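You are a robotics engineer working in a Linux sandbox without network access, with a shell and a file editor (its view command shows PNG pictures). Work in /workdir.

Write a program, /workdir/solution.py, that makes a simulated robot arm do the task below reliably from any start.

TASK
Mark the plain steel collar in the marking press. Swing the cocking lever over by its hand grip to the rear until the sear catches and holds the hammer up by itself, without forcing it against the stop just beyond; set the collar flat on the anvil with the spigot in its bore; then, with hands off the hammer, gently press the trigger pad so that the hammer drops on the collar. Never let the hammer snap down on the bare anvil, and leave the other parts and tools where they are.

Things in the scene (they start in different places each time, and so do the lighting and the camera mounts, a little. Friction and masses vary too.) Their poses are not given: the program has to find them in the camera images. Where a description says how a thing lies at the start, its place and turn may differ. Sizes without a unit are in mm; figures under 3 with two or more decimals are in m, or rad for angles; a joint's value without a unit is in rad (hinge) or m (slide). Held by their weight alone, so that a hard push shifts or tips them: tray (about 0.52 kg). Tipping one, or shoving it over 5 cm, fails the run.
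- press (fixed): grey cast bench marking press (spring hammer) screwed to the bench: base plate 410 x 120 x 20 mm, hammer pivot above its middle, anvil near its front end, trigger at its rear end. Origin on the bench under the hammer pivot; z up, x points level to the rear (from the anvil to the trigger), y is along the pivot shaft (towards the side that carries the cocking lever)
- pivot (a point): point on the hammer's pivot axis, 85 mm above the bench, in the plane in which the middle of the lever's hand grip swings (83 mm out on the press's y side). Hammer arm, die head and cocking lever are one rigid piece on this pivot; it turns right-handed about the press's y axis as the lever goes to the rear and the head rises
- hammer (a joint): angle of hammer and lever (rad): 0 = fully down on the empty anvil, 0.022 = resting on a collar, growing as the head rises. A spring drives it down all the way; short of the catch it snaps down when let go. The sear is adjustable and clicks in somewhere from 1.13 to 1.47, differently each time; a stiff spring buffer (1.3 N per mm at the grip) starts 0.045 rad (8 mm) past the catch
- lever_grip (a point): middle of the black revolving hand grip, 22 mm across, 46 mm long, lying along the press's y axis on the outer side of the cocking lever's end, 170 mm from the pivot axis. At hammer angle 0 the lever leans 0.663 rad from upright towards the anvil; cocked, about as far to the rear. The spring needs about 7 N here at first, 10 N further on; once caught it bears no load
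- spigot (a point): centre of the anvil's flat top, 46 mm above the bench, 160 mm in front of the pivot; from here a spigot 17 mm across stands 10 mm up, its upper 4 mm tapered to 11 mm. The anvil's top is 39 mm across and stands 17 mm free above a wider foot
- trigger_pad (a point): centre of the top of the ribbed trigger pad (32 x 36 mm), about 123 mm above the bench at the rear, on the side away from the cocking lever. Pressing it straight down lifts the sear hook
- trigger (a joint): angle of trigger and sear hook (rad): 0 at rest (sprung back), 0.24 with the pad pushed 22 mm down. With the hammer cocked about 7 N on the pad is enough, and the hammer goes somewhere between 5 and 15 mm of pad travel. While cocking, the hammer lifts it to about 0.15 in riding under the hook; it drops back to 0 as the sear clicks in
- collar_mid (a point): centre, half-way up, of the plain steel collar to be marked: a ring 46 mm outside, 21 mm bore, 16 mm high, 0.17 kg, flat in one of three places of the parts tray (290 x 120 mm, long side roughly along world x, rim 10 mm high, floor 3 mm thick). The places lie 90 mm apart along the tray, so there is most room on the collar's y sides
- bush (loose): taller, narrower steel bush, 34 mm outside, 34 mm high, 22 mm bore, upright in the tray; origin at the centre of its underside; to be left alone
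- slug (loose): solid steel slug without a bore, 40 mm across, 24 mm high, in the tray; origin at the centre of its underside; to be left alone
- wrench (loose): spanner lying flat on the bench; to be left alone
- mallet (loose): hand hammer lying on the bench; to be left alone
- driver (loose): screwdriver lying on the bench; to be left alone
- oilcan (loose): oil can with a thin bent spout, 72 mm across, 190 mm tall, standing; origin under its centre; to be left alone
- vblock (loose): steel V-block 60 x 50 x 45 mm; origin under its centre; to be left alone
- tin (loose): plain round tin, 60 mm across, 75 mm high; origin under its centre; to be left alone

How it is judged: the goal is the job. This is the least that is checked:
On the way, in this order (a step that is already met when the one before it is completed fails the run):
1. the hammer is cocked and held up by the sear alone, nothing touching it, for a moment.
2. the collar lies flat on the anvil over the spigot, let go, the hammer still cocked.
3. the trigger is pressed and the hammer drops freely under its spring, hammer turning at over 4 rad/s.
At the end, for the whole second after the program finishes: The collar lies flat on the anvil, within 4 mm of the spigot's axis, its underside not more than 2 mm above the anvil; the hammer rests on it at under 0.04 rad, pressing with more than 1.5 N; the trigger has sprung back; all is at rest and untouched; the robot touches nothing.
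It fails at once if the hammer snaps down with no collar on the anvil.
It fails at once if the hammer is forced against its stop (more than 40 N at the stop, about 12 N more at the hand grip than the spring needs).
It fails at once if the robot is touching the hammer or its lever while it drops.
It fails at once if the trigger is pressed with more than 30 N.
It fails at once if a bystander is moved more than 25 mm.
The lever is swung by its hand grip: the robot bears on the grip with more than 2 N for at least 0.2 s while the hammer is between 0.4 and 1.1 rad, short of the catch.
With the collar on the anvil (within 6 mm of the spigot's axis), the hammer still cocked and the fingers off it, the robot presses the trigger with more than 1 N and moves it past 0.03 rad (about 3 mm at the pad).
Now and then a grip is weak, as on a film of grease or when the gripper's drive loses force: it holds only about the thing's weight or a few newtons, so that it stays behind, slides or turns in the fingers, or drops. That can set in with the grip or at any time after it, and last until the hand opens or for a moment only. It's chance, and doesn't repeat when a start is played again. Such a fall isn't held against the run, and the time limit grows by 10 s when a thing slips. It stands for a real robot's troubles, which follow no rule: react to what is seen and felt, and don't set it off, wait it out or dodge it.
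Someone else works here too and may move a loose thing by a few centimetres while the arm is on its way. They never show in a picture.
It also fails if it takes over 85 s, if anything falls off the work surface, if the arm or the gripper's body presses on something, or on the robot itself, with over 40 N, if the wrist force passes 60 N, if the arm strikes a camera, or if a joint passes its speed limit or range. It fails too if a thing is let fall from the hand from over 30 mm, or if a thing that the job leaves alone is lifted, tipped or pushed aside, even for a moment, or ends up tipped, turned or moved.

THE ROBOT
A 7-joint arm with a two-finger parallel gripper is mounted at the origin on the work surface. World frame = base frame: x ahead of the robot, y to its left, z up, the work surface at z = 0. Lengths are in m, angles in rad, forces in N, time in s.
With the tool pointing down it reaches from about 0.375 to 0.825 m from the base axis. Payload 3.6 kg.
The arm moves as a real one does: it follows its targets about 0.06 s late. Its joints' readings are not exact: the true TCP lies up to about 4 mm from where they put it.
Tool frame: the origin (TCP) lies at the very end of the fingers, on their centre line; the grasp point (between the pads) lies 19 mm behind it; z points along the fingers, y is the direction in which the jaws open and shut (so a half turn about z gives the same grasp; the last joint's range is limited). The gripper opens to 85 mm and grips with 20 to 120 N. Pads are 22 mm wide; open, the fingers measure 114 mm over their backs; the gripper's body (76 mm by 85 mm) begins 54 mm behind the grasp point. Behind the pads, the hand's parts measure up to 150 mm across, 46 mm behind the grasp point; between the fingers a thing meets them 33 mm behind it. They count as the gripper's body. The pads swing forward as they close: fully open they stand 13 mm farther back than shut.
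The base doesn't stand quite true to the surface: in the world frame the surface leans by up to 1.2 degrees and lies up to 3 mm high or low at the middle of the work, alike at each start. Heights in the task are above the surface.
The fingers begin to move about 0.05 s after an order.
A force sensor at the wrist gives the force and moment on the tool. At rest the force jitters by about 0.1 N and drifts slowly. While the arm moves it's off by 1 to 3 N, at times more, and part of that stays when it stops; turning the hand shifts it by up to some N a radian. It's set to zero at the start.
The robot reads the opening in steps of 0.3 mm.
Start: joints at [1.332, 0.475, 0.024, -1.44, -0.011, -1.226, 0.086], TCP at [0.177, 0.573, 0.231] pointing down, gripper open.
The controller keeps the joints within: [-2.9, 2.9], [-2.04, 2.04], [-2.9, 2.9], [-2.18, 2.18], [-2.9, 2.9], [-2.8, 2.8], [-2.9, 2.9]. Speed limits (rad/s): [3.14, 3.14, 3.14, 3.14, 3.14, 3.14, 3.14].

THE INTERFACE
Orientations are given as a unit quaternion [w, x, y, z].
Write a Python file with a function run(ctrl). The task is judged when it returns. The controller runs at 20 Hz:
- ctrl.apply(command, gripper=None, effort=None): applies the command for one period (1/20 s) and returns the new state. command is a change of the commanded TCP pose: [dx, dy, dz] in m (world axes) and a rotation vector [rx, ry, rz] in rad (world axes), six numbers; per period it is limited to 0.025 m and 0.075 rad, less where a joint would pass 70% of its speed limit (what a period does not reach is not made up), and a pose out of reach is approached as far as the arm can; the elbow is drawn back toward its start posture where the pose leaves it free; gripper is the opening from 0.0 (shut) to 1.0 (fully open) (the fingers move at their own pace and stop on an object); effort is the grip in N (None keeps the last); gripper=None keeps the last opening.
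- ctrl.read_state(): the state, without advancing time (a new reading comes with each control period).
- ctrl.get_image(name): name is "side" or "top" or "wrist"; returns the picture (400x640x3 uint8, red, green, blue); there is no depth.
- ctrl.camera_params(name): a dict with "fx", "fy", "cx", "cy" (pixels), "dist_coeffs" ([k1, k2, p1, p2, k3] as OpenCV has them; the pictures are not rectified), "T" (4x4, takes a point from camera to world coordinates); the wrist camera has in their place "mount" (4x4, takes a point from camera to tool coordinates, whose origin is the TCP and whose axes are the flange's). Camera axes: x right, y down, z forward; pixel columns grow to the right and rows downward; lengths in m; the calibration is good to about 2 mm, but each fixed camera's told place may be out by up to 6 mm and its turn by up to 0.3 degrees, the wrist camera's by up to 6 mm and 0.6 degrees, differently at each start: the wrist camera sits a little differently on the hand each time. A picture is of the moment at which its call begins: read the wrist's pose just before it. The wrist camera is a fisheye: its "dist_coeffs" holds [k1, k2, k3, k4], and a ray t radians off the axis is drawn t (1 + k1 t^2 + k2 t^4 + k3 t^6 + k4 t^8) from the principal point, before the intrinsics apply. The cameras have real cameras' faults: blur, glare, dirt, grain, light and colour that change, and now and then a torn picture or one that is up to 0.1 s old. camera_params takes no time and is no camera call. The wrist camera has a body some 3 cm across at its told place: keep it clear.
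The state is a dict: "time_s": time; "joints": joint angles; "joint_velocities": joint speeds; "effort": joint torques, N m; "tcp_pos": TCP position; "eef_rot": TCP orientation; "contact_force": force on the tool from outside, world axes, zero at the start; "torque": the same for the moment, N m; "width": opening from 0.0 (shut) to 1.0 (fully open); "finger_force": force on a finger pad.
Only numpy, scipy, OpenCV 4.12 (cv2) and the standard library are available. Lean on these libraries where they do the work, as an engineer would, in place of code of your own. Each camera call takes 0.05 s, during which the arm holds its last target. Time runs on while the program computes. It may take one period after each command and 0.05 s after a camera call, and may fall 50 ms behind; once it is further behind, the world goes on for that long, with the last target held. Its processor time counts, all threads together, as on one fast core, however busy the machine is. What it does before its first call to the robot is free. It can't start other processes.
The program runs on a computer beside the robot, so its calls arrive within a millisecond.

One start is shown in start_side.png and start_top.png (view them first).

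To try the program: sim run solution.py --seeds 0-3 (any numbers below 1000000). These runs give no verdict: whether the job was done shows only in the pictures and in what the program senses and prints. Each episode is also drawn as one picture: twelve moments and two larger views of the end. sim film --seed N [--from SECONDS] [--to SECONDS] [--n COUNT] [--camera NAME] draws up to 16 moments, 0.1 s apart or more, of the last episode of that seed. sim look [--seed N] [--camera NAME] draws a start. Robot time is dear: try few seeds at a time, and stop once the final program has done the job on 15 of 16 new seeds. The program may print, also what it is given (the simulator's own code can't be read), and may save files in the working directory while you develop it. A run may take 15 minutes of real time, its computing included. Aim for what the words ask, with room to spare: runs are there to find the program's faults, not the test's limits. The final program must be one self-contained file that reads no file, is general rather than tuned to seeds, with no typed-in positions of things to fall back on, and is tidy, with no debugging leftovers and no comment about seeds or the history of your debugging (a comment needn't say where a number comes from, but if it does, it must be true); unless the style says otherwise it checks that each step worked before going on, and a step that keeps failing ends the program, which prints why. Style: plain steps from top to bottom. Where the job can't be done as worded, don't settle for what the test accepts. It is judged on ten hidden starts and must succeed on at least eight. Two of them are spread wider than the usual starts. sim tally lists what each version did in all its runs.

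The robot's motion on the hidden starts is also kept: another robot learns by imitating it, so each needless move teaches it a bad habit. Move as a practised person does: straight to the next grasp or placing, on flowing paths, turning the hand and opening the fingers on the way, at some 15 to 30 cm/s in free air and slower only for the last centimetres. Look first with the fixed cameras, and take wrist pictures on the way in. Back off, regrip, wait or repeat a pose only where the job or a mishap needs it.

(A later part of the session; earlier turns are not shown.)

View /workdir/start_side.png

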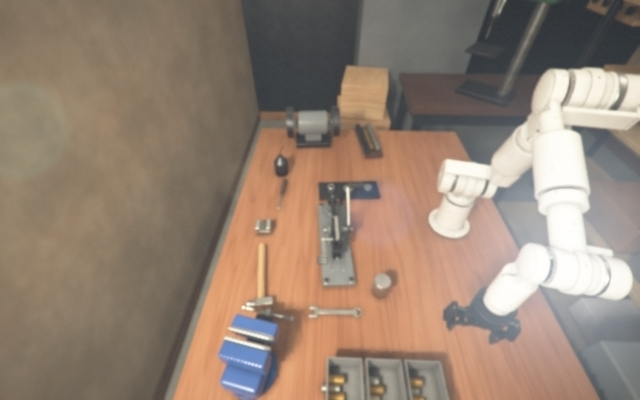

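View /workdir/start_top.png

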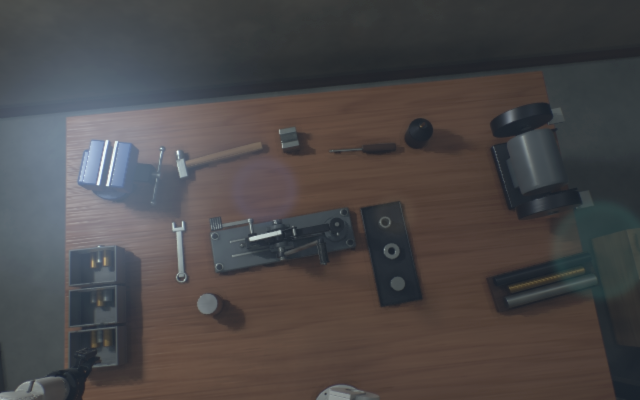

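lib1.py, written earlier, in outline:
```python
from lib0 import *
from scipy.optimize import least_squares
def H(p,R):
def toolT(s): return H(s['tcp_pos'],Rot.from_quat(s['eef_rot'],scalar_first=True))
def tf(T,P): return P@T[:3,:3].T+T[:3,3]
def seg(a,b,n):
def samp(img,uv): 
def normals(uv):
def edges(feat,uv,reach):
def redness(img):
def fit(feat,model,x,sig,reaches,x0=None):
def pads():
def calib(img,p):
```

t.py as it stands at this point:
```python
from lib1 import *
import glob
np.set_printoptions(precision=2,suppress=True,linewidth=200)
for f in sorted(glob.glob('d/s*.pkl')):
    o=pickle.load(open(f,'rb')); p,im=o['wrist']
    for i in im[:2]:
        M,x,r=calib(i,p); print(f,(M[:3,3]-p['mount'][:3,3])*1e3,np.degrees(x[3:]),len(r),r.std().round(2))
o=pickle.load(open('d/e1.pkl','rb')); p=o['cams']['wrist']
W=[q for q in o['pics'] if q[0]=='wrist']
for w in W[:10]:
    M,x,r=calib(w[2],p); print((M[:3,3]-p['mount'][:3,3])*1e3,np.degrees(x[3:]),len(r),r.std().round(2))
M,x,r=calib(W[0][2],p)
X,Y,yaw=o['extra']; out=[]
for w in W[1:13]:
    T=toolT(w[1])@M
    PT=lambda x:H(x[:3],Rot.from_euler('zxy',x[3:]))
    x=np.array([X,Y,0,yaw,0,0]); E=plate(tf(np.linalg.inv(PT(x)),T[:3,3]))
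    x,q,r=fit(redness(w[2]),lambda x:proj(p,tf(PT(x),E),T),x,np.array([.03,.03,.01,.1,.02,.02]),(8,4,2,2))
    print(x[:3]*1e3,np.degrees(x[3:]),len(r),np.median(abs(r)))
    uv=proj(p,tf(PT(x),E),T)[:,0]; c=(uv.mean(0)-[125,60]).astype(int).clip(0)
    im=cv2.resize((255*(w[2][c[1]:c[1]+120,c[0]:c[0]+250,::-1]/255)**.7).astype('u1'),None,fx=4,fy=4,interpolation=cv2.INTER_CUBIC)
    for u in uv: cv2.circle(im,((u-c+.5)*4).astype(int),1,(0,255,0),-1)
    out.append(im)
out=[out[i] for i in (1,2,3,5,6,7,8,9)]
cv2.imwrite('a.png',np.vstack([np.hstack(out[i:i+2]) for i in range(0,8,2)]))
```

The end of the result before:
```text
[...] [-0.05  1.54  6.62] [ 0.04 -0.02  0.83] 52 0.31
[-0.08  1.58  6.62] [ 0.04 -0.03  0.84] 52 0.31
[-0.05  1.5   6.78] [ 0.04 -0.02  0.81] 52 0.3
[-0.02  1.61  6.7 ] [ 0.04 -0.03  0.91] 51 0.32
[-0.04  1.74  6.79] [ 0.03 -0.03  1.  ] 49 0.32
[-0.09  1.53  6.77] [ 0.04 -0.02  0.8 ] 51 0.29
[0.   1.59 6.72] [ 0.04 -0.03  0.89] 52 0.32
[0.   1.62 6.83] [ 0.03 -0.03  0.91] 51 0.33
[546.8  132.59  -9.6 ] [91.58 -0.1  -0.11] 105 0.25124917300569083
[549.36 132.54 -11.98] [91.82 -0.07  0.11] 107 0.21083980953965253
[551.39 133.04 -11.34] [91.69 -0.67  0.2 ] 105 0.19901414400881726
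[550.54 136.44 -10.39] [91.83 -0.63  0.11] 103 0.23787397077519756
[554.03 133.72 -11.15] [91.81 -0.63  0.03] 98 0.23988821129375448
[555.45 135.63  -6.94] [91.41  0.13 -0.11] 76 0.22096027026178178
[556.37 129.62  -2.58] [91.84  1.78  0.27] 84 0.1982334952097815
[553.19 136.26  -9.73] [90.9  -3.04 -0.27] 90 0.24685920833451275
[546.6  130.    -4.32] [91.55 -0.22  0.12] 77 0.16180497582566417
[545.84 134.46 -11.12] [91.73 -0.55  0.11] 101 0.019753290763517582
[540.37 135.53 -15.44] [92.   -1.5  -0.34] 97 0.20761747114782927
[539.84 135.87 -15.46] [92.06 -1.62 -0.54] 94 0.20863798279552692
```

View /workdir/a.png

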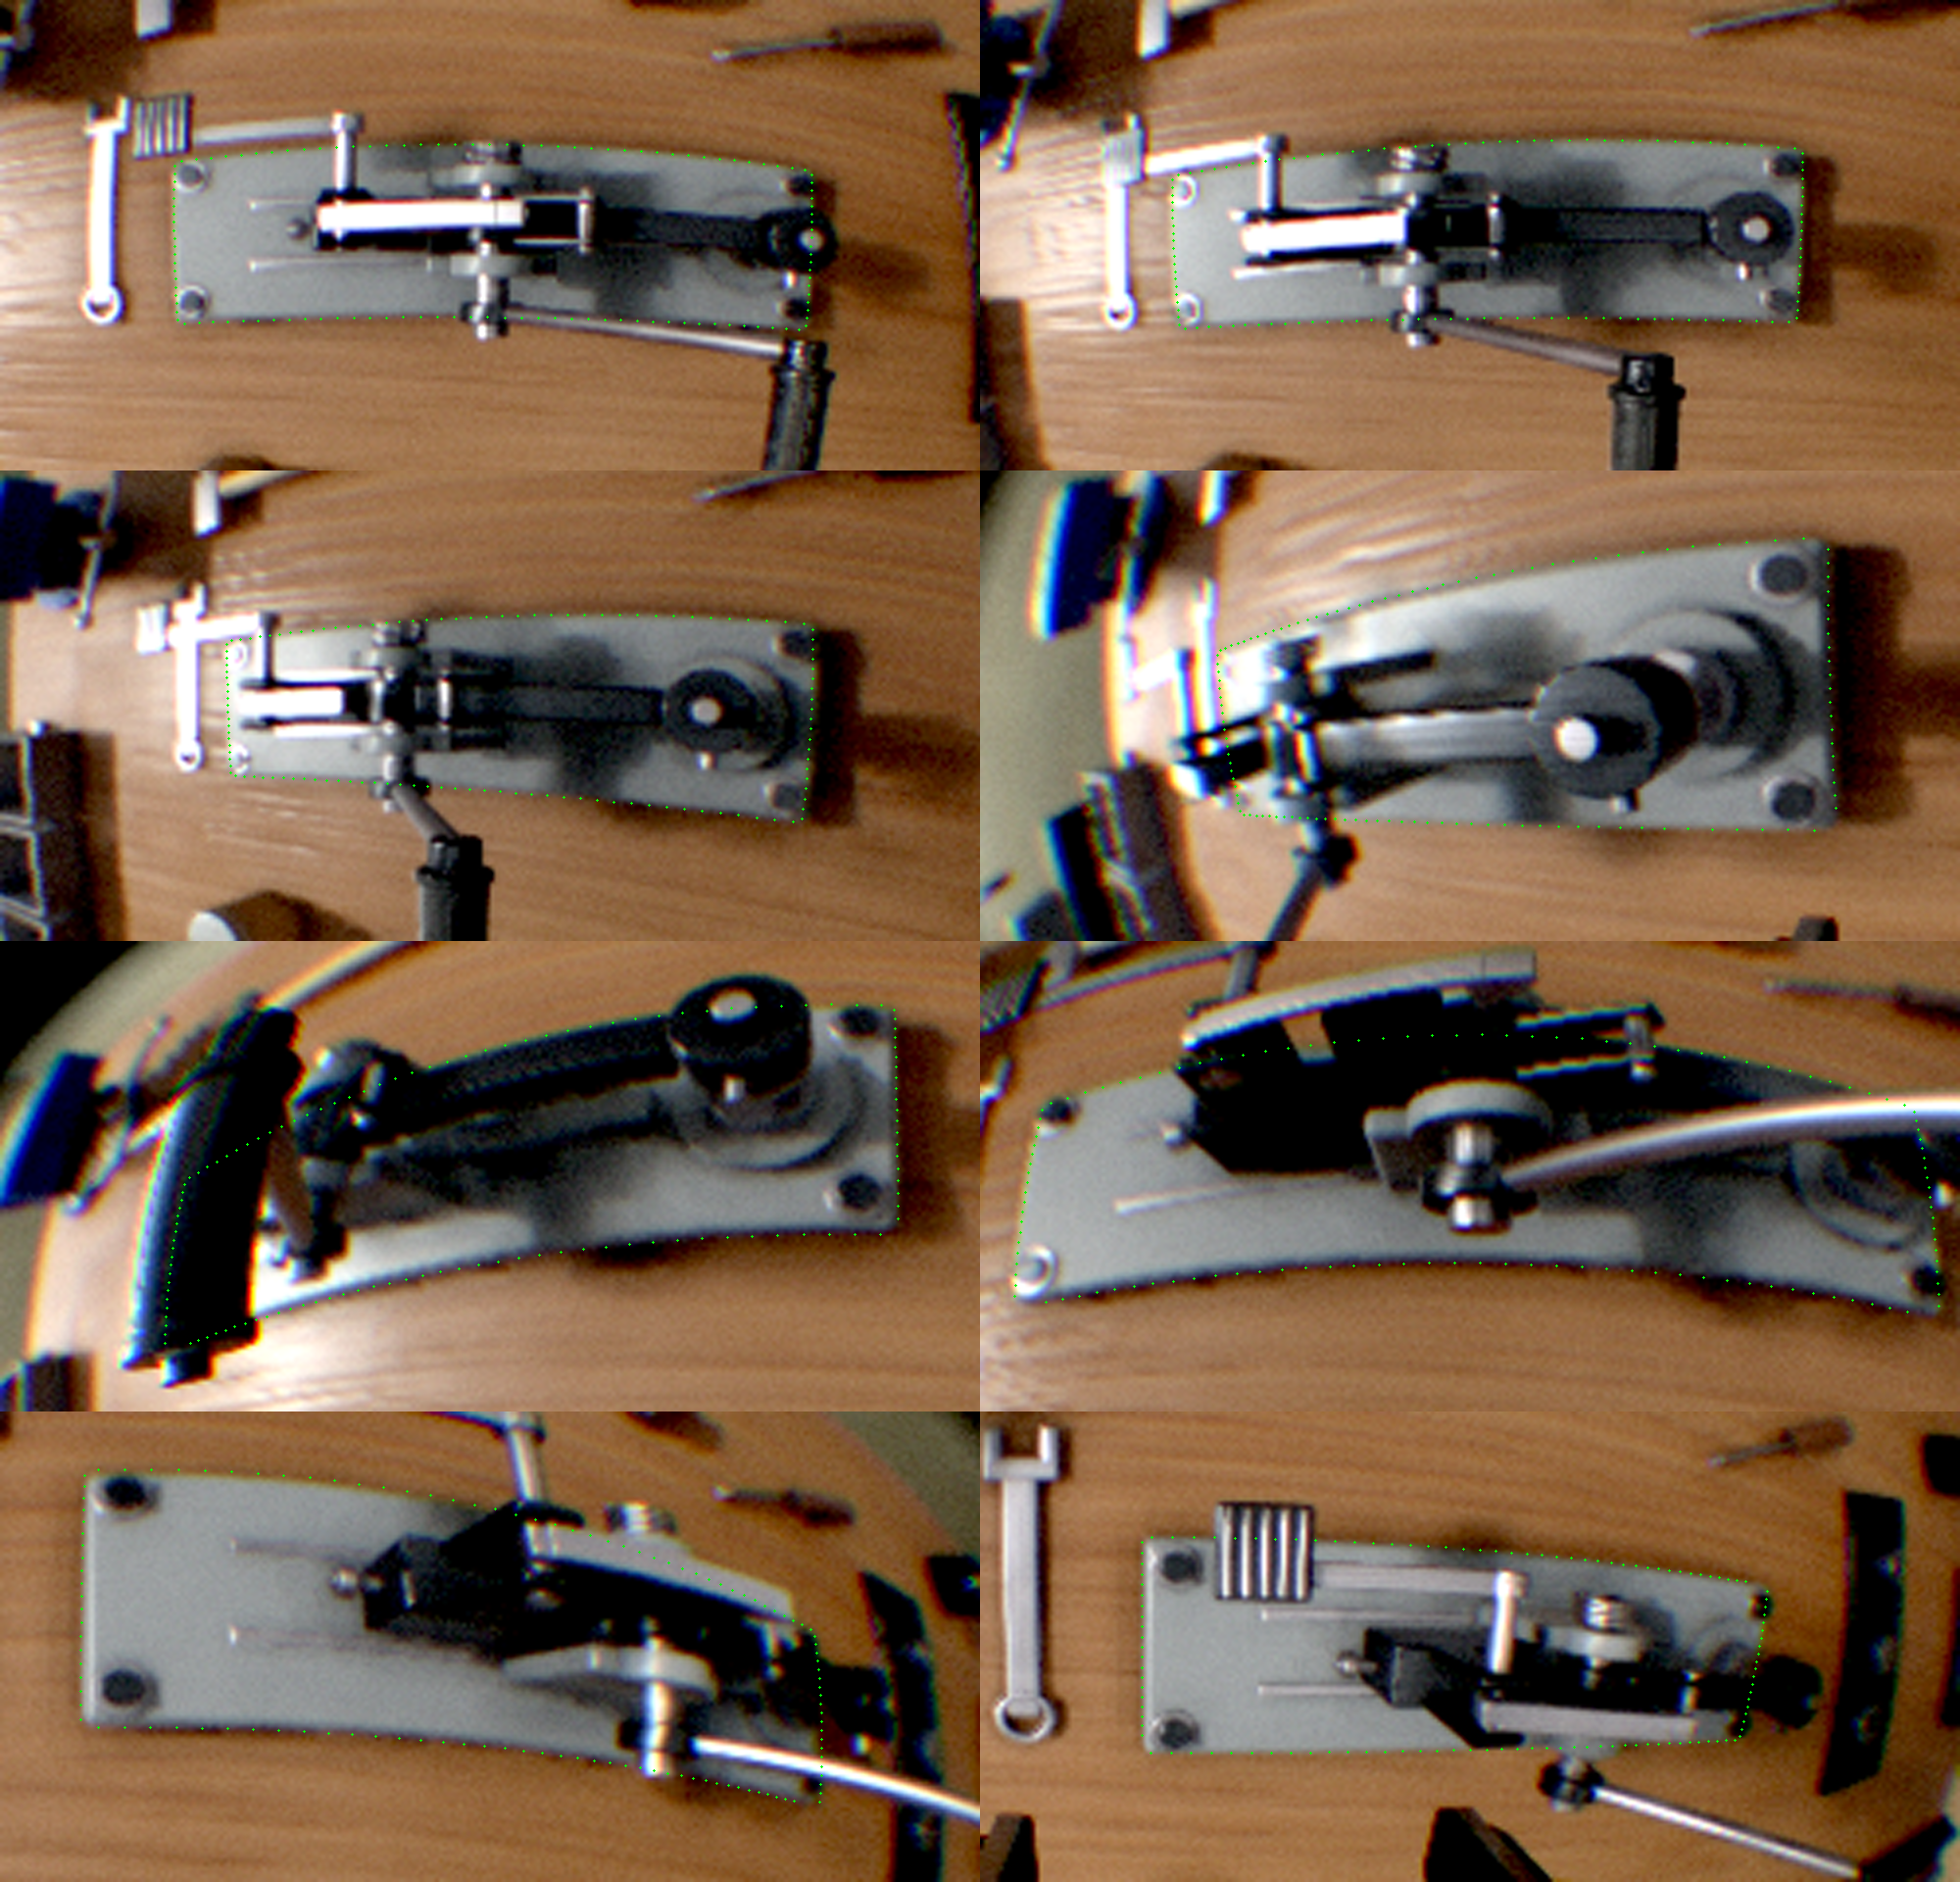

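```bash
cd /workdir; cat lib0.py > probe2.py; cat >> probe2.py <<'E'
def run(c):
    a=Arm(c); a.pic('top'); a.pic()
    _,x,y,yaw=find_rect(a.pics[0][2],c.camera_params('top'),.41,.12,.02,np.pi/2)
    a.extra=(x,y,yaw); a.s=c.read_state()
    a.move(np.array([.5,.25,.32]),down(0),g=0)
    a.wait(10); off=a.s['tcp_pos']-a.p; print(off); a.p=a.p+off; a.R=a.rot()
    def touch(d,lim=.04):
        a.wait(6); f0=a.s['contact_force'].copy(); d=np.array(d,float); a.tag='touch'
        for i in range(int(lim/.0005)):
            a.step(a.p+d*.0005,a.R)
            if -(a.s['contact_force']-f0)@d>4: break
        a.wait(3); print('touch',d,np.round(a.s['tcp_pos']*1e3,1),np.round(a.p*1e3,1),np.round(a.s['contact_force']-f0,1)); a.tag=''
        a.move(a.p-d*.01,a.R)
    def at(x,y,z,yw=0): a.move(np.array([x,y,z]),down(yw))
    for p,yw in [((.45,.1,.3),1.2),((.6,.1,.3),-1.2),((.5,.1,.28),0),((.62,.1,.28),0),((.42,.1,.28),0)]:
        at(*p,yw); a.wait(12); a.pic()
    for x,y in [(.42,.2),(.42,-.1),(.42,-.42),(.62,-.43),(.57,-.17),(.68,0),(.68,.25)]:
        at(x,y,.14); at(x,y,.015); touch((0,0,-1))
        if y==-.17:
            at(x,y,.008); at(.55,-.10,.008); touch((0,1,0)); a.wait(6); a.pic()
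        if y==0:
            at(.645,0,.008); touch((-1,0,0)); a.wait(6); a.pic()
        if y==-.1:
            at(.46,0.0,.008); touch((1,0,0)); a.wait(6); a.pic()
        at(a.p[0],a.p[1],.14)
    a.save('e2')
E
sim run probe2.py --seeds 3
```

```text
seed 3: ran (64.57 s, 0.07 s of it while the program computed)
  peaks (forces smoothed over 0.04 s; joint_speed as a share of its limit): {'wrist_N': 17.36, 'joint_speed': 0.61}
  printed:
    [0.00381644 0.00206971 0.00124704]
    touch [ 0.  0. -1.] [420.1 198.7  -1.2] [420. 200.  -2.] [-1.7 -1.3  9.5]
    touch [ 0.  0. -1.] [ 420.1 -101.4    1. ] [ 420. -100.    0.] [-2.7  1.6 17.4]
    touch [1. 0. 0.] [485.8  -1.3   8.1] [487.5   0.    8. ] [-8.1  0.2  8. ]
    touch [ 0.  0. -1.] [ 420.1 -421.4    3.8] [ 420. -420.    3.] [0.3 0.3 7.3]
    touch [ 0.  0. -1.] [ 620.1 -431.4    1.8] [ 6.2e+02 -4.3e+02  5.0e-01] [-1.5  1.3  7.4]
    touch [ 0.  0. -1.] [ 5.701e+02 -1.714e+02  1.000e-01] [ 570. -170.   -1.] [-1.6  1.4  9.8]
    touch [0. 1. 0.] [ 551.7 -106.9   10.3] [550. -98.   8.] [-0.6 -4.3 -0.7]
    touch [ 0.  0. -1.] [680.1  -1.2  -2.2] [680.   0.  -3.] [-1.9  0.3  4.9]
    touch [-1.  0.  0.] [628.   -1.2   8.4] [625.5   0.    8. ] [ 7.2 -0.5 -4.6]
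    touch [ 0.  0. -1.] [680.2 248.5  -4.1] [680.  250.   -5.5] [-3.1 -1.1  9. ]
seed 3 drawn, picture: /workdir/pics/film_10_3.png
1 run
```

```bash
cd /workdir; cat > ba.py <<'E'
from lib1 import *
np.set_printoptions(precision=2,suppress=True,linewidth=200)
B=np.array([[420,200,-1.0],[420,-100,1.2],[420,-420,4],[620,-430,2],[570,-170,.3],[680,0,-2],[680,250,-3.9]])
A=np.c_[np.ones(7),B[:,:2]]; k=np.linalg.lstsq(A,B[:,2],rcond=None)[0]; print(k*[1,1e3,1e3],A@k-B[:,2])
W=[]
for n,sl in(('e1',slice(1,13)),('e2',slice(1,6))):
    o=pickle.load(open('d/%s.pkl'%n,'rb')); p=o['cams']['wrist']; W+=[q for q in o['pics'] if q[0]=='wrist'][sl]
F=[redness(w[2]) for w in W]
def PT(x): return H(x[:3],Rot.from_euler('zxy',x[3:6]))
def MM(x): 
    M=p['mount'].copy(); M[:3,3]+=x[6:9]; M[:3,:3]=Rot.from_rotvec(x[9:12]).as_matrix()@M[:3,:3]; return M
def pp(x): return dict(p,fx=p['fx']*(1+x[12]),fy=p['fy']*(1+x[13]),cx=p['cx']+x[14],cy=p['cy']+x[15])
x=np.r_[.552,.133,-.002,1.603,k[2],-k[1],0,.0016,.003,np.zeros(8)]
for free in ([0,1,2,3,4,5,6,7,8,9,10,11,16],[0,1,3,6,7,8,9,10,11,16],[0,1,3,6,7,8,9,10,11,12,13,16],[0,1,3,6,7,8,9,10,11,12,13,14,15,16]):
  x[2]=-.0018;x[4:6]=k[2],-k[1]
  for r in (6,3,2,2):
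    D=[]
    for w,f in zip(W,F):
        T=toolT(w[1]); E=plate(tf(np.linalg.inv(PT(x)),(T@MM(x))[:3,3]))
        q,n,g=edges(f,proj(pp(x),tf(PT(x),E),T@MM(x)),r); ok=g>.4*np.percentile(g,75); D.append((T,E[ok,0],q[ok],n[ok]))
    def rr(y):
        z=x.copy(); z[free]=y
        return [((proj(pp(z),tf(PT(z),E),T@MM(z))-q)*n).sum(1)+z[16] for T,E,q,n in D]
    s=least_squares(lambda y:np.concatenate(rr(y)),x[free],loss='cauchy',f_scale=.5,x_scale='jac'); x[free]=s.x
  print('press',x[:3]*1e3,np.degrees(x[3:6]),'mount',x[6:9]*1e3,np.degrees(x[9:12]),'intr',x[12:14]*100,x[14:],'cost',s.cost)
  print(np.array([np.median(abs(e)) for e in rr(s.x)]))
  o=pickle.load(open('d/e2.pkl','rb')); im=o['pics'][1][2]; uv=proj(pp(x),pads(),MM(x)); q,n,g=edges(cv2.GaussianBlur(im[...,0].astype('f4'),(0,0),.7),uv,4); print(((q-uv[:,0])*n).sum(1).round(1))
E
python3 ba.py
```

```text
[ 4.63 -9.74 -7.91] [-0.04  0.13 -0.14 -0.01  0.12  0.01 -0.07]
press [551.46 133.79  -0.83] [93.1  -1.22 -1.68] mount [ 1.12 -0.35  1.62] [-0.43  0.11 -0.37] intr [0. 0.] [ 0.   0.  -0.4] cost 103.03925114377014
[0.38 0.16 0.16 0.39 0.36 0.37 0.87 0.49 0.15 0.4  0.16 0.33 0.32 0.15 0.36 0.32 0.36]
[-2.2  0.2  1.5 -4.  -2.  -1.8 -1.7 -1.7 -1.7 -2.5 -2.5 -2.5 -2.5 -2.5 -2.5 -2.2 -2.5 -2.5 -2.5 -2.2 -2.  -2.  -2.  -2.  -2.  -2.  -2.  -2.2 -2.3  0.8  0.  -4.  -2.3 -2.3 -2.3 -2.5 -2.5 -2.5 -0.8
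 -0.5 -0.5 -0.5 -0.8 -0.7 -0.8 -0.8 -0.5 -0.5 -0.2 -0.5 -0.3 -0.2 -0.5 -0.2 -0.2 -0.3 -0.3 -0.3]
press [551.39 134.    -1.8 ] [92.79 -0.45  0.56] mount [ 1.12  0.18 -1.09] [-0.3   0.15 -0.19] intr [0. 0.] [ 0.    0.   -0.17] cost 102.21884944794871
[0.44 0.21 0.22 0.46 0.15 0.43 1.16 0.3  0.25 0.24 0.58 0.33 0.2  0.21 0.22 0.48 0.27]
[-2.8 -2.3 -2.  -4.  -4.  -4.  -3.  -3.  -3.  -4.  -3.8 -3.8 -4.  -4.  -3.8 -3.5 -4.  -4.  -4.  -2.  -2.  -2.  -2.  -2.  -2.  -2.  -2.  -2.3 -2.7 -4.  -4.  -3.5 -3.5 -3.8 -4.  -4.  -4.  -4.  -1.5
 -1.2 -1.  -1.  -1.3 -1.3 -1.2 -1.2 -1.2 -1.  -0.5 -0.5 -0.5 -0.5 -0.3 -0.5 -0.3 -0.3 -0.5 -0.2]
press [551.78 133.75  -1.8 ] [93.08 -0.45  0.56] mount [-0.74  0.17  6.88] [-0.35  0.37 -0.42] intr [-1.44 -0.42] [ 0.    0.   -0.39] cost 100.75492132425809
[0.37 0.14 0.13 0.39 0.14 0.41 0.82 0.54 0.18 0.89 0.13 0.33 0.13 0.14 0.13 0.38 0.38]
[ 1.2  2.2  2.5 -0.5 -0.3 -0.3 -0.2 -0.5 -0.5 -1.5 -1.3 -1.2 -1.  -1.  -1.3 -1.  -1.  -1.  -1.  -2.5 -2.7 -2.5 -2.5 -2.5 -2.3 -2.2 -2.5 -2.5 -2.5  0.  -0.3  0.  -0.8 -0.7 -0.8 -0.8 -1.  -1.   0.7
  0.7  0.8  0.5  0.5  0.5  0.8  0.7  0.8  0.8  0.2  0.3  0.2  0.2  0.2  0.2  0.5  0.2  0.2  0.2]
press [551.79 133.78  -1.8 ] [93.08 -0.45  0.56] mount [-0.69  0.17  6.71] [-0.27  0.3  -0.4 ] intr [-1.43 -0.42] [-0.23  0.16 -0.39] cost 99.63573182371782
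[0.35 0.13 0.13 0.4  0.16 0.41 0.76 0.5  0.17 0.91 0.11 0.28 0.13 0.14 0.15 0.39 0.39]
[ 1.   2.3  2.5 -0.5 -0.2 -0.2 -0.3 -0.5 -0.5 -1.8 -1.5 -1.3 -1.3 -1.2 -1.3 -1.2 -1.3 -1.3 -1.2 -2.5 -2.8 -2.8 -2.5 -2.5 -2.5 -2.2 -2.5 -2.5 -2.5  0.  -0.3  0.  -0.7 -0.7 -0.8 -1.  -1.  -1.   0.8
  0.7  0.5  0.5  0.5  0.5  0.5  0.7  0.8  0.8  0.3  0.3  0.2  0.2  0.3  0.3  0.5  0.2  0.2  0.3]
```

```bash
cd /workdir; cat >> ba.py <<'E'
for name,y in (('A',np.r_[.5514,.134,-.0018,np.radians(92.9),k[2],-k[1],.001,0,.001,np.radians([-.35,.12,-.25]),0,0,0,0,-.3]),('B',x)):
  print(name)
  for w,f in zip(W,F):
    T=toolT(w[1])@MM(y); E=plate(tf(np.linalg.inv(PT(y)),T[:3,3]))
    z,q,r=fit(f,lambda z:proj(pp(y),tf(PT(np.r_[z,y[4:6]]),E),T),y[:4].copy(),np.array([.03,.03,.01,.1]),(6,3,2,2))
    z2,q,r2=fit(f,lambda z:proj(pp(y),tf(PT(np.r_[z,y[4:6]]),E),T),y[:4].copy(),np.array([.03,.03,.00001,.1]),(6,3,2,2))
    print(T[:3,3]*1e3,z[:3]*1e3,np.degrees(z[3]).round(2),np.median(abs(r)).round(2),z2[:2]*1e3,np.median(abs(r2)).round(2),np.abs(w[1]['joint_velocities']).max().round(3))
E
python3 ba.py | tail -36
```

```text
A
[507.15 242.24 464.46] [550.44 134.58  -3.92] 92.72 0.25 [550.11 134.29] 0.25 0.082
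[531.45 147.67 444.55] [551.09 134.34  -6.18] 92.96 0.22 [550.94 132.49] 0.25 0.069
[553.99  48.26 434.9 ] [551.15 133.7   -6.31] 92.85 0.23 [551.18 134.61] 0.26 0.066
[562.58 -64.   405.2 ] [552.48 134.75  -5.62] 92.84 0.25 [552.67 134.58] 0.24 0.099
[594.17 -96.35 426.01] [550.79 133.99  -6.44] 92.94 0.22 [551.4  133.52] 0.24 0.075
[ 596.32 -114.12  264.18] [549.6  136.61  -7.06] 93.21 0.26 [551.46 135.77] 0.29 0.027
[443.26 -61.01 284.96] [552.07 133.41   9.6 ] 92.66 0.27 [554.91 132.76] 0.25 0.013
[432.09 138.02 285.11] [554.65 133.66  -3.62] 92.72 0.33 [554.44 132.42] 0.27 0.021
[473.48 310.57 285.18] [551.78 133.62  -6.02] 92.73 0.13 [551.41 133.15] 0.26 0.028
[621.58 339.31 344.49] [551.55 133.77  -5.  ] 92.84 0.02 [552.15 133.85] 0.25 0.043
[700.65 345.19 323.95] [546.21 133.23  -8.9 ] 92.66 0.26 [548.33 133.47] 0.03 0.078
[703.47 340.5  324.33] [545.93 133.02  -7.69] 92.69 0.26 [547.6  133.21] 0.04 0.007
[462.03 179.59 443.72] [551.72 134.15  -6.72] 92.73 0.24 [550.97 132.54] 0.25 0.004
[646.49  30.72 443.33] [550.38 134.91  -6.09] 93.01 0.21 [551.01 135.74] 0.24 0.079
[579.1  116.67 423.97] [550.9  134.09  -6.25] 92.89 0.22 [551.43 131.47] 0.02 0.025
[700.48 116.37 423.  ] [548.7  132.85  -6.16] 92.91 0.23 [549.73 131.54] 0.28 0.034
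[499.75 116.73 424.14] [550.77 134.42  -6.32] 92.78 0.03 [550.19 132.04] 0.22 0.02
B
[505.49 241.99 458.74] [551.37 134.5   -2.95] 92.93 0.23 [551.27 134.37] 0.25 0.082
[529.8  147.42 438.83] [551.71 134.39  -5.79] 93.06 0.23 [551.47 133.25] 0.26 0.069
[552.34  48.02 429.17] [551.73 133.99  -5.35] 92.88 0.25 [551.72 134.31] 0.25 0.066
[560.77 -61.5  400.1 ] [553.4  134.77  -6.4 ] 92.81 0.25 [553.47 134.3 ] 0.27 0.099
[592.54 -96.58 420.29] [551.76 133.99  -4.13] 92.85 0.25 [552.01 133.56] 0.25 0.075
[ 594.66 -114.37  258.46] [550.12 136.08  -6.51] 93.02 0.31 [552.36 135.35] 0.26 0.027
[441.61 -61.26 279.24] [550.48 133.76  13.84] 92.5 0.21 [553.98 132.9 ] 0.25 0.013
[430.45 137.77 279.39] [553.98 134.02  -3.67] 92.95 0.26 [553.65 132.63] 0.24 0.021
[471.84 310.32 279.46] [552.95 134.08 -10.91] 93.05 0.2 [552.36 133.21] 0.24 0.028
[619.93 339.05 338.77] [552.64 133.56  -9.82] 93.12 0.05 [554.33 133.58] 0.4 0.043
[698.98 344.93 318.24] [545.   132.68 -19.6 ] 92.95 0.04 [550.64 133.  ] 0.2 0.078
[701.83 340.25 318.61] [549.08 132.49  -4.73] 93.07 0.18 [550.03 132.61] 0.24 0.007
[461.57 177.97 438.  ] [552.83 134.34  -7.62] 93.09 0.06 [551.81 132.26] 0.27 0.004
[645.73  32.23 437.62] [550.43 133.77  -7.45] 92.92 0.24 [551.11 135.11] 0.23 0.079
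[577.42 116.5  418.26] [551.82 134.1   -6.25] 92.95 0.02 [552.31 132.32] 0.25 0.025
[698.79 116.21 417.28] [550.43 132.4   -5.75] 93.07 0.23 [551.23 131.29] 0.25 0.034
[498.08 116.58 418.43] [550.85 134.54  -5.43] 92.85 0.02 [550.42 133.53] 0.28 0.02
```

```bash
cd /workdir; cat > t.py <<'E'
from lib1 import *
np.set_printoptions(precision=1,suppress=True,linewidth=200)
o=pickle.load(open('d/e2.pkl','rb'))
for p in o['pics'][:2]: print(p[1]['time_s'],p[1]['tcp_pos']*1e3)
for l in o['log'][:75:2]: print(round(l['time_s'],2),l['cmd']*1e3,(l['tcp_pos']-l['cmd'])*1e3,l['contact_force'],l['width'].__round__(2))
for l in [l for l in o['log'] if l['tag']=='touch'][:110]: print(round(l['time_s'],2),l['cmd']*1e3,(l['tcp_pos']-l['cmd'])*1e3,l['contact_force'],l['finger_force'])
E
python3 t.py
```

```text
0.0 [173.3 572.5 229.8]
0.05 [173.1 572.5 229.8]
0.22 [173.6 572.2 229.9] [-0.4  0.3 -0.1] [-0.3 -0.  -0. ] 1.0
0.32 [176.  569.8 230.5] [-1.9  2.4  0.1] [-1.3  0.6 -1. ] 0.86
0.42 [180.6 565.2 231.8] [-1.   4.8  0.8] [-0.8  0.9 -0.9] 0.69
0.52 [187.3 558.6 233.7] [-1.   5.4  0.6] [-0.9 -0.8 -0.4] 0.51
0.62 [195.9 550.2 236. ] [-1.1  5.9  0.4] [-0.7  0.   0.4] 0.33
0.72 [206.1 540.1 238.9] [-1.4  6.5  0.2] [-0.7  1.  -0.6] 0.14
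0.82 [217.9 528.4 242.1] [-1.8  7.2 -0. ] [-0.   1.1 -1.4] 0.0
0.92 [231.  515.5 245.7] [-2.3  7.5 -0.2] [-0.4  1.  -0.9] 0.0
1.02 [245.3 501.4 249.7] [-2.9  7.9 -0.3] [-0.2  0.9 -0.7] 0.0
1.12 [260.6 486.3 253.9] [-3.4  8.3 -0.5] [ 0.9  0.2 -1.5] 0.0
1.22 [276.7 470.5 258.3] [-3.8  8.6 -0.6] [-0.6 -0.5 -1.1] 0.0
1.32 [293.3 454.  262.9] [-4.1  8.8 -0.7] [-0.3 -0.4  0. ] 0.0
1.42 [310.5 437.1 267.7] [-4.3  9.  -0.7] [ 0.6 -0.7 -0.2] 0.0
1.52 [327.9 419.9 272.5] [-4.7  8.7 -1.1] [-0.7 -1.3 -1.1] 0.0
1.62 [345.4 402.6 277.3] [-5.7  7.3 -2.5] [-0.3 -0.7  0.4] 0.0
1.72 [362.8 385.4 282.1] [-6.6  6.1 -2.9] [ 1.2 -1.2  1.1] 0.0
1.82 [379.9 368.5 286.9] [-6.6  6.  -2.9] [ 0.4 -1.1 -0.6] 0.0
1.92 [396.6 352.  291.5] [-6.6  5.8 -2.1] [ 0.8 -2.  -1.8] 0.0
2.02 [412.7 336.2 295.9] [-6.4  5.4 -0.4] [-0.4  0.   0.7] 0.0
2.12 [428.  321.1 300.1] [-6.2  5.   0.4] [-0.9 -1.5  0.4] 0.0
2.22 [442.2 307.  304.1] [-5.8  4.5  0.6] [ 0.2 -1.2  0.2] 0.0
2.32 [455.4 294.1 307.7] [-5.2  3.8  0.8] [ 1.1 -1.8 -0.8] 0.0
2.42 [467.1 282.4 310.9] [-4.3  2.7  1. ] [-0.4 -1.9  1.5] 0.0
2.52 [477.4 272.3 313.8] [-2.3  1.2  1.3] [-0.8 -1.5  0.1] 0.0
2.62 [486.  263.9 316.1] [ 0.3 -0.7  1.2] [ 0.1 -2.1 -1.3] 0.0
2.72 [492.7 257.3 318. ] [ 1.4 -0.3  1.2] [ 0.9 -1.7 -0.7] 0.0
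2.82 [497.3 252.7 319.3] [2.  0.6 1.1] [ 0.3 -1.7 -0.5] 0.0
2.92 [499.7 250.3 319.9] [2.8 0.8 1.1] [-0.  -1.5 -0.9] 0.0
3.02 [500. 250. 320.] [3.8 0.5 1.1] [-0.  -2.  -0.8] 0.0
3.12 [500. 250. 320.] [4.1 1.4 0.6] [-0.2 -1.5 -0.6] 0.0
3.22 [500. 250. 320.] [4.4 2.1 0.3] [ 0.1 -2.  -0.5] 0.0
3.32 [500. 250. 320.] [4.4 2.3 0.9] [-0.  -1.9 -0.3] 0.0
3.42 [500. 250. 320.] [3.9 2.2 1.1] [-0.2 -1.6 -0.5] 0.0
3.52 [503.7 251.7 321.2] [0.  0.2 0.1] [-0.  -1.6 -0.4] 0.0
3.62 [502.8 249.1 320.8] [0.1 2.  0.3] [ 0.1 -1.4 -0.7] 0.0
3.72 [501.  244.1 320.1] [-0.3  4.6  0.5] [ 0.1 -0.6 -0.1] 0.0
3.82 [498.5 237.1 319.1] [0.4 4.8 0.8] [ 1.4 -0.8  0.1] 0.0
3.92 [495.4 228.3 317.9] [0.8 5.6 0.9] [ 1.  -0.3  0.4] 0.0
17.92 [420.  200.   14.5] [-0.1 -3.6  0.6] [ 0.3 -1.2 -0. ] 0.0
17.97 [420. 200.  14.] [-0.5 -3.2  0.6] [ 0.1 -1.7 -0.1] 0.0
18.02 [420.  200.   13.5] [-0.8 -2.8  0.5] [-0.1 -1.9 -0.2] 0.0
18.07 [420. 200.  13.] [-1.1 -2.4  0.4] [-0.3 -2.  -0.4] 0.0
18.12 [420.  200.   12.5] [-0.9 -1.8  0.5] [-0.  -1.8 -0.1] 0.0
18.17 [420. 200.  12.] [-0.8 -1.4  0.5] [ 0.5 -2.2 -0.2] 0.0
18.22 [420.  200.   11.5] [-0.8 -1.   0.5] [ 0.6 -2.1 -0. ] 0.0
18.27 [420. 200.  11.] [-0.8 -0.7  0.6] [ 0.4 -1.5 -0.3] 0.0
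18.32 [420.  200.   10.5] [-0.7 -0.5  0.6] [ 0.5 -1.5  0.1] 0.0
18.37 [420. 200.  10.] [-0.7 -0.4  0.6] [ 0.2 -1.6 -0.1] 0.0
18.42 [420.  200.    9.5] [-0.7 -0.2  0.6] [-0.  -1.8 -0.3] 0.0
18.47 [420. 200.   9.] [-0.7 -0.2  0.7] [ 0.  -1.7 -0.5] 0.0
18.52 [420.  200.    8.5] [-0.6 -0.2  0.7] [ 0.5 -2.  -0.1] 0.0
18.57 [420. 200.   8.] [-0.6 -0.2  0.7] [ 0.3 -1.6 -0.2] 0.0
18.62 [420.  200.    7.5] [-0.5 -0.3  0.7] [ 0.4 -1.3 -0.4] 0.0
18.67 [420. 200.   7.] [-0.4 -0.4  0.7] [-0.2 -1.1 -0.3] 0.0
18.72 [420.  200.    6.5] [-0.3 -0.6  0.7] [-0.2 -1.3 -0.4] 0.0
18.77 [420. 200.   6.] [-0.2 -0.8  0.7] [-0.2 -1.3 -0.3] 0.0
18.82 [420.  200.    5.5] [-0.1 -1.   0.7] [ 0.2 -1.4 -0.4] 0.0
18.87 [420. 200.   5.] [-0.  -1.1  0.7] [-0.1 -1.3 -0.2] 0.0
18.92 [420.  200.    4.5] [ 0.  -1.2  0.7] [ 0.1 -1.5 -0. ] 0.0
18.97 [420. 200.   4.] [ 0.1 -1.3  0.7] [ 0.1 -1.3 -0.1] 0.0
19.02 [420.  200.    3.5] [ 0.1 -1.3  0.7] [-0.1 -1.4 -0.3] 0.0
19.07 [420. 200.   3.] [ 0.1 -1.4  0.7] [ 0.3 -1.7 -0.3] 0.0
19.12 [420.  200.    2.5] [ 0.1 -1.4  0.7] [-0.1 -1.5 -0.2] 0.0
19.17 [420. 200.   2.] [ 0.1 -1.4  0.7] [ 0.1 -1.8 -0.4] 0.0
19.22 [420.  200.    1.5] [ 0.1 -1.4  0.7] [-0.2 -1.7 -0.2] 0.0
19.27 [420. 200.   1.] [ 0.1 -1.4  0.7] [-0.3 -1.7  0.3] 0.0
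19.32 [420.  200.    0.5] [ 0.1 -1.4  0.7] [ 0.2 -1.8 -0.2] 0.0
19.37 [420. 200.   0.] [ 0.1 -1.4  0.7] [-0.2 -1.7 -0.1] 0.0
19.42 [420.  200.   -0.5] [ 0.1 -1.4  0.7] [-0. -2. -0.] 0.0
19.47 [420. 200.  -1.] [ 0.1 -1.4  0.7] [ 0.1 -1.5 -0.3] 0.0
19.52 [420.  200.   -1.5] [ 0.1 -1.4  0.7] [ 0.1 -1.8 -0.4] 0.0
19.57 [420. 200.  -2.] [ 0.1 -1.4  0.8] [-2.2 -1.6  8.8] 4.534957793075591
19.62 [420. 200.  -2.] [ 0.1 -1.3  0.8] [-2.4 -2.9 11.9] 6.099360007792711
19.67 [420. 200.  -2.] [ 0.1 -1.3  0.8] [-1.9 -2.9  9.6] 4.952503315871581
19.72 [420. 200.  -2.] [ 0.1 -1.3  0.8] [-1.7 -2.7  9.1] 4.638656669994816
23.67 [ 420.  -100.    14.5] [ 0.4 -1.6  0.7] [ 0.2 -1.6 -0.5] 0.0
23.72 [ 420. -100.   14.] [ 0.5 -1.5  1.1] [ 0.  -1.3 -0.4] 0.0
23.77 [ 420.  -100.    13.5] [ 0.6 -1.4  1.2] [ 0.  -1.5 -0.2] 0.0
23.82 [ 420. -100.   13.] [ 0.6 -1.3  1.2] [-0.  -1.2 -0.1] 0.0
23.87 [ 420.  -100.    12.5] [ 0.5 -1.3  1.2] [ 0.1 -1.2 -0. ] 0.0
23.92 [ 420. -100.   12.] [ 0.4 -1.3  1.1] [-0.  -1.2 -0. ] 0.0
23.97 [ 420.  -100.    11.5] [ 0.4 -1.3  1. ] [ 0.1 -1.4 -0.2] 0.0
24.02 [ 420. -100.   11.] [ 0.3 -1.3  1. ] [ 0.3 -1.3 -0.1] 0.0
24.07 [ 420.  -100.    10.5] [ 0.3 -1.3  0.9] [ 0.4 -1.3 -0.4] 0.0
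24.12 [ 420. -100.   10.] [ 0.2 -1.3  0.8] [ 0.1 -1.3 -0.5] 0.0
24.17 [ 420.  -100.     9.5] [ 0.2 -1.3  0.8] [ 0.1 -1.7 -0.4] 0.0
24.22 [ 420. -100.    9.] [ 0.2 -1.3  0.8] [-0.1 -1.4 -0.3] 0.0
24.27 [ 420.  -100.     8.5] [ 0.2 -1.3  0.8] [-0.  -1.1 -0.3] 0.0
24.32 [ 420. -100.    8.] [ 0.1 -1.3  0.7] [ 0.1 -1.3 -0.3] 0.0
24.37 [ 420.  -100.     7.5] [ 0.1 -1.3  0.7] [ 0.1 -1.4 -0.2] 0.0
24.42 [ 420. -100.    7.] [ 0.1 -1.3  0.7] [-0.1 -1.3 -0.3] 0.0
24.47 [ 420.  -100.     6.5] [ 0.1 -1.3  0.7] [-0.  -1.6 -0.1] 0.0
24.52 [ 420. -100.    6.] [ 0.1 -1.4  0.7] [ 0.2 -1.6 -0.1] 0.0
24.57 [ 420.  -100.     5.5] [ 0.1 -1.3  0.7] [-0.  -1.3 -0.1] 0.0
24.62 [ 420. -100.    5.] [ 0.1 -1.3  0.7] [ 0.3 -1.4 -0. ] 0.0
24.67 [ 420.  -100.     4.5] [ 0.1 -1.3  0.7] [ 0.3 -1.6 -0.2] 0.0
24.72 [ 420. -100.    4.] [ 0.1 -1.3  0.7] [ 0.2 -1.7 -0.3] 0.0
24.77 [ 420.  -100.     3.5] [ 0.1 -1.3  0.7] [ 0.1 -1.8 -0.4] 0.0
24.82 [ 420. -100.    3.] [ 0.1 -1.3  0.7] [ 0.1 -1.3 -0.4] 0.0
24.87 [ 420.  -100.     2.5] [ 0.1 -1.3  0.7] [ 0.1 -1.4 -0.3] 0.0
24.92 [ 420. -100.    2.] [ 0.1 -1.3  0.7] [ 0.  -1.4 -0.2] 0.0
24.97 [ 420.  -100.     1.5] [ 0.1 -1.3  0.7] [ 0.1 -1.1 -0.2] 0.0
25.02 [ 420. -100.    1.] [ 0.1 -1.3  0.7] [ 0.  -1.  -0.1] 0.0
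25.07 [ 420.  -100.     0.5] [ 0.1 -1.3  0.7] [ 0.2 -1.1 -0.1] 0.001850304748245435
25.12 [ 420. -100.    0.] [ 0.1 -1.4  1. ] [-1.4  0.4 11.4] 5.8074101025704294
25.17 [ 420. -100.    0.] [ 0.1 -1.4  1. ] [-2.5 -0.3 16.4] 8.277498164679855
25.22 [ 420. -100.    0.] [ 0.1 -1.4  1. ] [-2.4  0.1 16.7] 8.491992366034538
25.27 [ 420. -100.    0.] [ 0.1 -1.4  1. ] [-2.5  0.1 16.9] 8.52215769700706
26.52 [460.5   0.    8. ] [-0.4 -4.2  0.8] [-0.  -1.6 -0.6] 0.0
26.57 [461.   0.   8.] [-1.7 -3.5  0.6] [-2.2 -1.4  0.7] 0.0
26.62 [461.5   0.    8. ] [-1.9 -3.   0.4] [ 0.3 -1.6 -0.2] 0.0
26.67 [462.   0.   8.] [-1.7 -2.5  0.3] [ 0.2 -1.6 -0.3] 0.0
26.72 [462.5   0.    8. ] [-1.4 -2.   0.2] [-0.  -1.8 -0.4] 0.0
26.77 [463.   0.   8.] [-1.2 -1.6  0.2] [ 0.1 -1.7 -0.6] 0.0
26.82 [463.5   0.    8. ] [-1.1 -1.3  0.2] [ 0.2 -1.8 -0.4] 0.0
26.87 [464.   0.   8.] [-1.  -0.9  0.1] [ 0.  -1.7 -0.3] 0.0
26.92 [464.5   0.    8. ] [-0.9 -0.7  0.1] [ 0.1 -1.5 -0.5] 0.0
26.97 [465.   0.   8.] [-0.8 -0.6  0.1] [ 0.1 -1.4 -0.4] 0.0
27.02 [465.5   0.    8. ] [-0.7 -0.6  0.1] [-0.1 -1.5 -0.4] 0.0
27.07 [466.   0.   8.] [-0.6 -0.7  0.1] [ 0.  -1.8 -0.6] 0.0
27.12 [466.5   0.    8. ] [-0.6 -0.9  0.2] [ 0.1 -1.5 -0.4] 0.0
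27.17 [467.   0.   8.] [-0.5 -1.   0.2] [-0.1 -1.8 -0.5] 0.0
27.22 [467.5   0.    8. ] [-0.5 -1.1  0.2] [-0.1 -1.6 -0.7] 0.0
27.27 [468.   0.   8.] [-0.5 -1.1  0.2] [-0.5 -1.5 -0.5] 0.0
27.32 [468.5   0.    8. ] [-0.5 -1.2  0.2] [-0.4 -1.6 -0.5] 0.0
27.37 [469.   0.   8.] [-0.4 -1.3  0.2] [-0.1 -1.7 -0.3] 0.0
27.42 [469.5   0.    8. ] [-0.4 -1.3  0.2] [-0.1 -1.5 -0.6] 0.0
27.47 [470.   0.   8.] [-0.4 -1.3  0.2] [-0.  -1.4 -0.8] 0.0
27.52 [470.5   0.    8. ] [-0.4 -1.4  0.2] [-0.4 -1.4 -1. ] 0.0
27.57 [471.   0.   8.] [-0.4 -1.4  0.2] [-0.1 -1.5 -1.1] 0.0
27.62 [471.5   0.    8. ] [-0.4 -1.4  0.2] [ 0.3 -1.8 -0.8] 0.0
27.67 [472.   0.   8.] [-0.4 -1.4  0.2] [-0.1 -2.  -0.5] 0.0
27.72 [472.5   0.    8. ] [-0.4 -1.4  0.2] [ 0.1 -2.  -0.2] 0.0
27.77 [473.   0.   8.] [-0.4 -1.4  0.2] [-0.3 -2.  -0.5] 0.0
27.82 [473.5   0.    8. ] [-0.4 -1.4  0.2] [-0.1 -2.  -0.2] 0.0
27.87 [474.   0.   8.] [-0.4 -1.4  0.2] [-0.  -1.9 -0.4] 0.0
27.92 [474.5   0.    8. ] [-0.4 -1.4  0.2] [ 0.1 -1.6 -0.5] 0.0
27.97 [475.   0.   8.] [-0.4 -1.4  0.2] [ 0.2 -1.9 -0.3] 0.0
28.02 [475.5   0.    8. ] [-0.4 -1.4  0.2] [-0.  -1.7 -0.6] 0.0
28.07 [476.   0.   8.] [-0.4 -1.4  0.2] [-0.2 -1.7 -0.6] 0.0
28.12 [476.5   0.    8. ] [-0.4 -1.4  0.2] [-0.1 -1.8 -0.5] 0.0
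28.17 [477.   0.   8.] [-0.4 -1.4  0.2] [ 0.1 -1.3 -0.7] 0.0
28.22 [477.5   0.    8. ] [-0.3 -1.5  0.3] [ 0.1 -1.6 -0.4] 0.0
28.27 [478.   0.   8.] [-0.3 -1.5  0.3] [-0.2 -1.7 -0.5] 0.0
28.32 [478.5   0.    8. ] [-0.3 -1.5  0.3] [ 0.1 -1.6 -0.6] 0.0
28.37 [479.   0.   8.] [-0.3 -1.5  0.3] [-0.1 -1.5 -0.3] 0.0
28.42 [479.5   0.    8. ] [-0.3 -1.5  0.3] [ 0.3 -1.3 -0.2] 0.0
28.47 [480.   0.   8.] [-0.3 -1.5  0.3] [-0.1 -1.2 -0.7] 0.0
```

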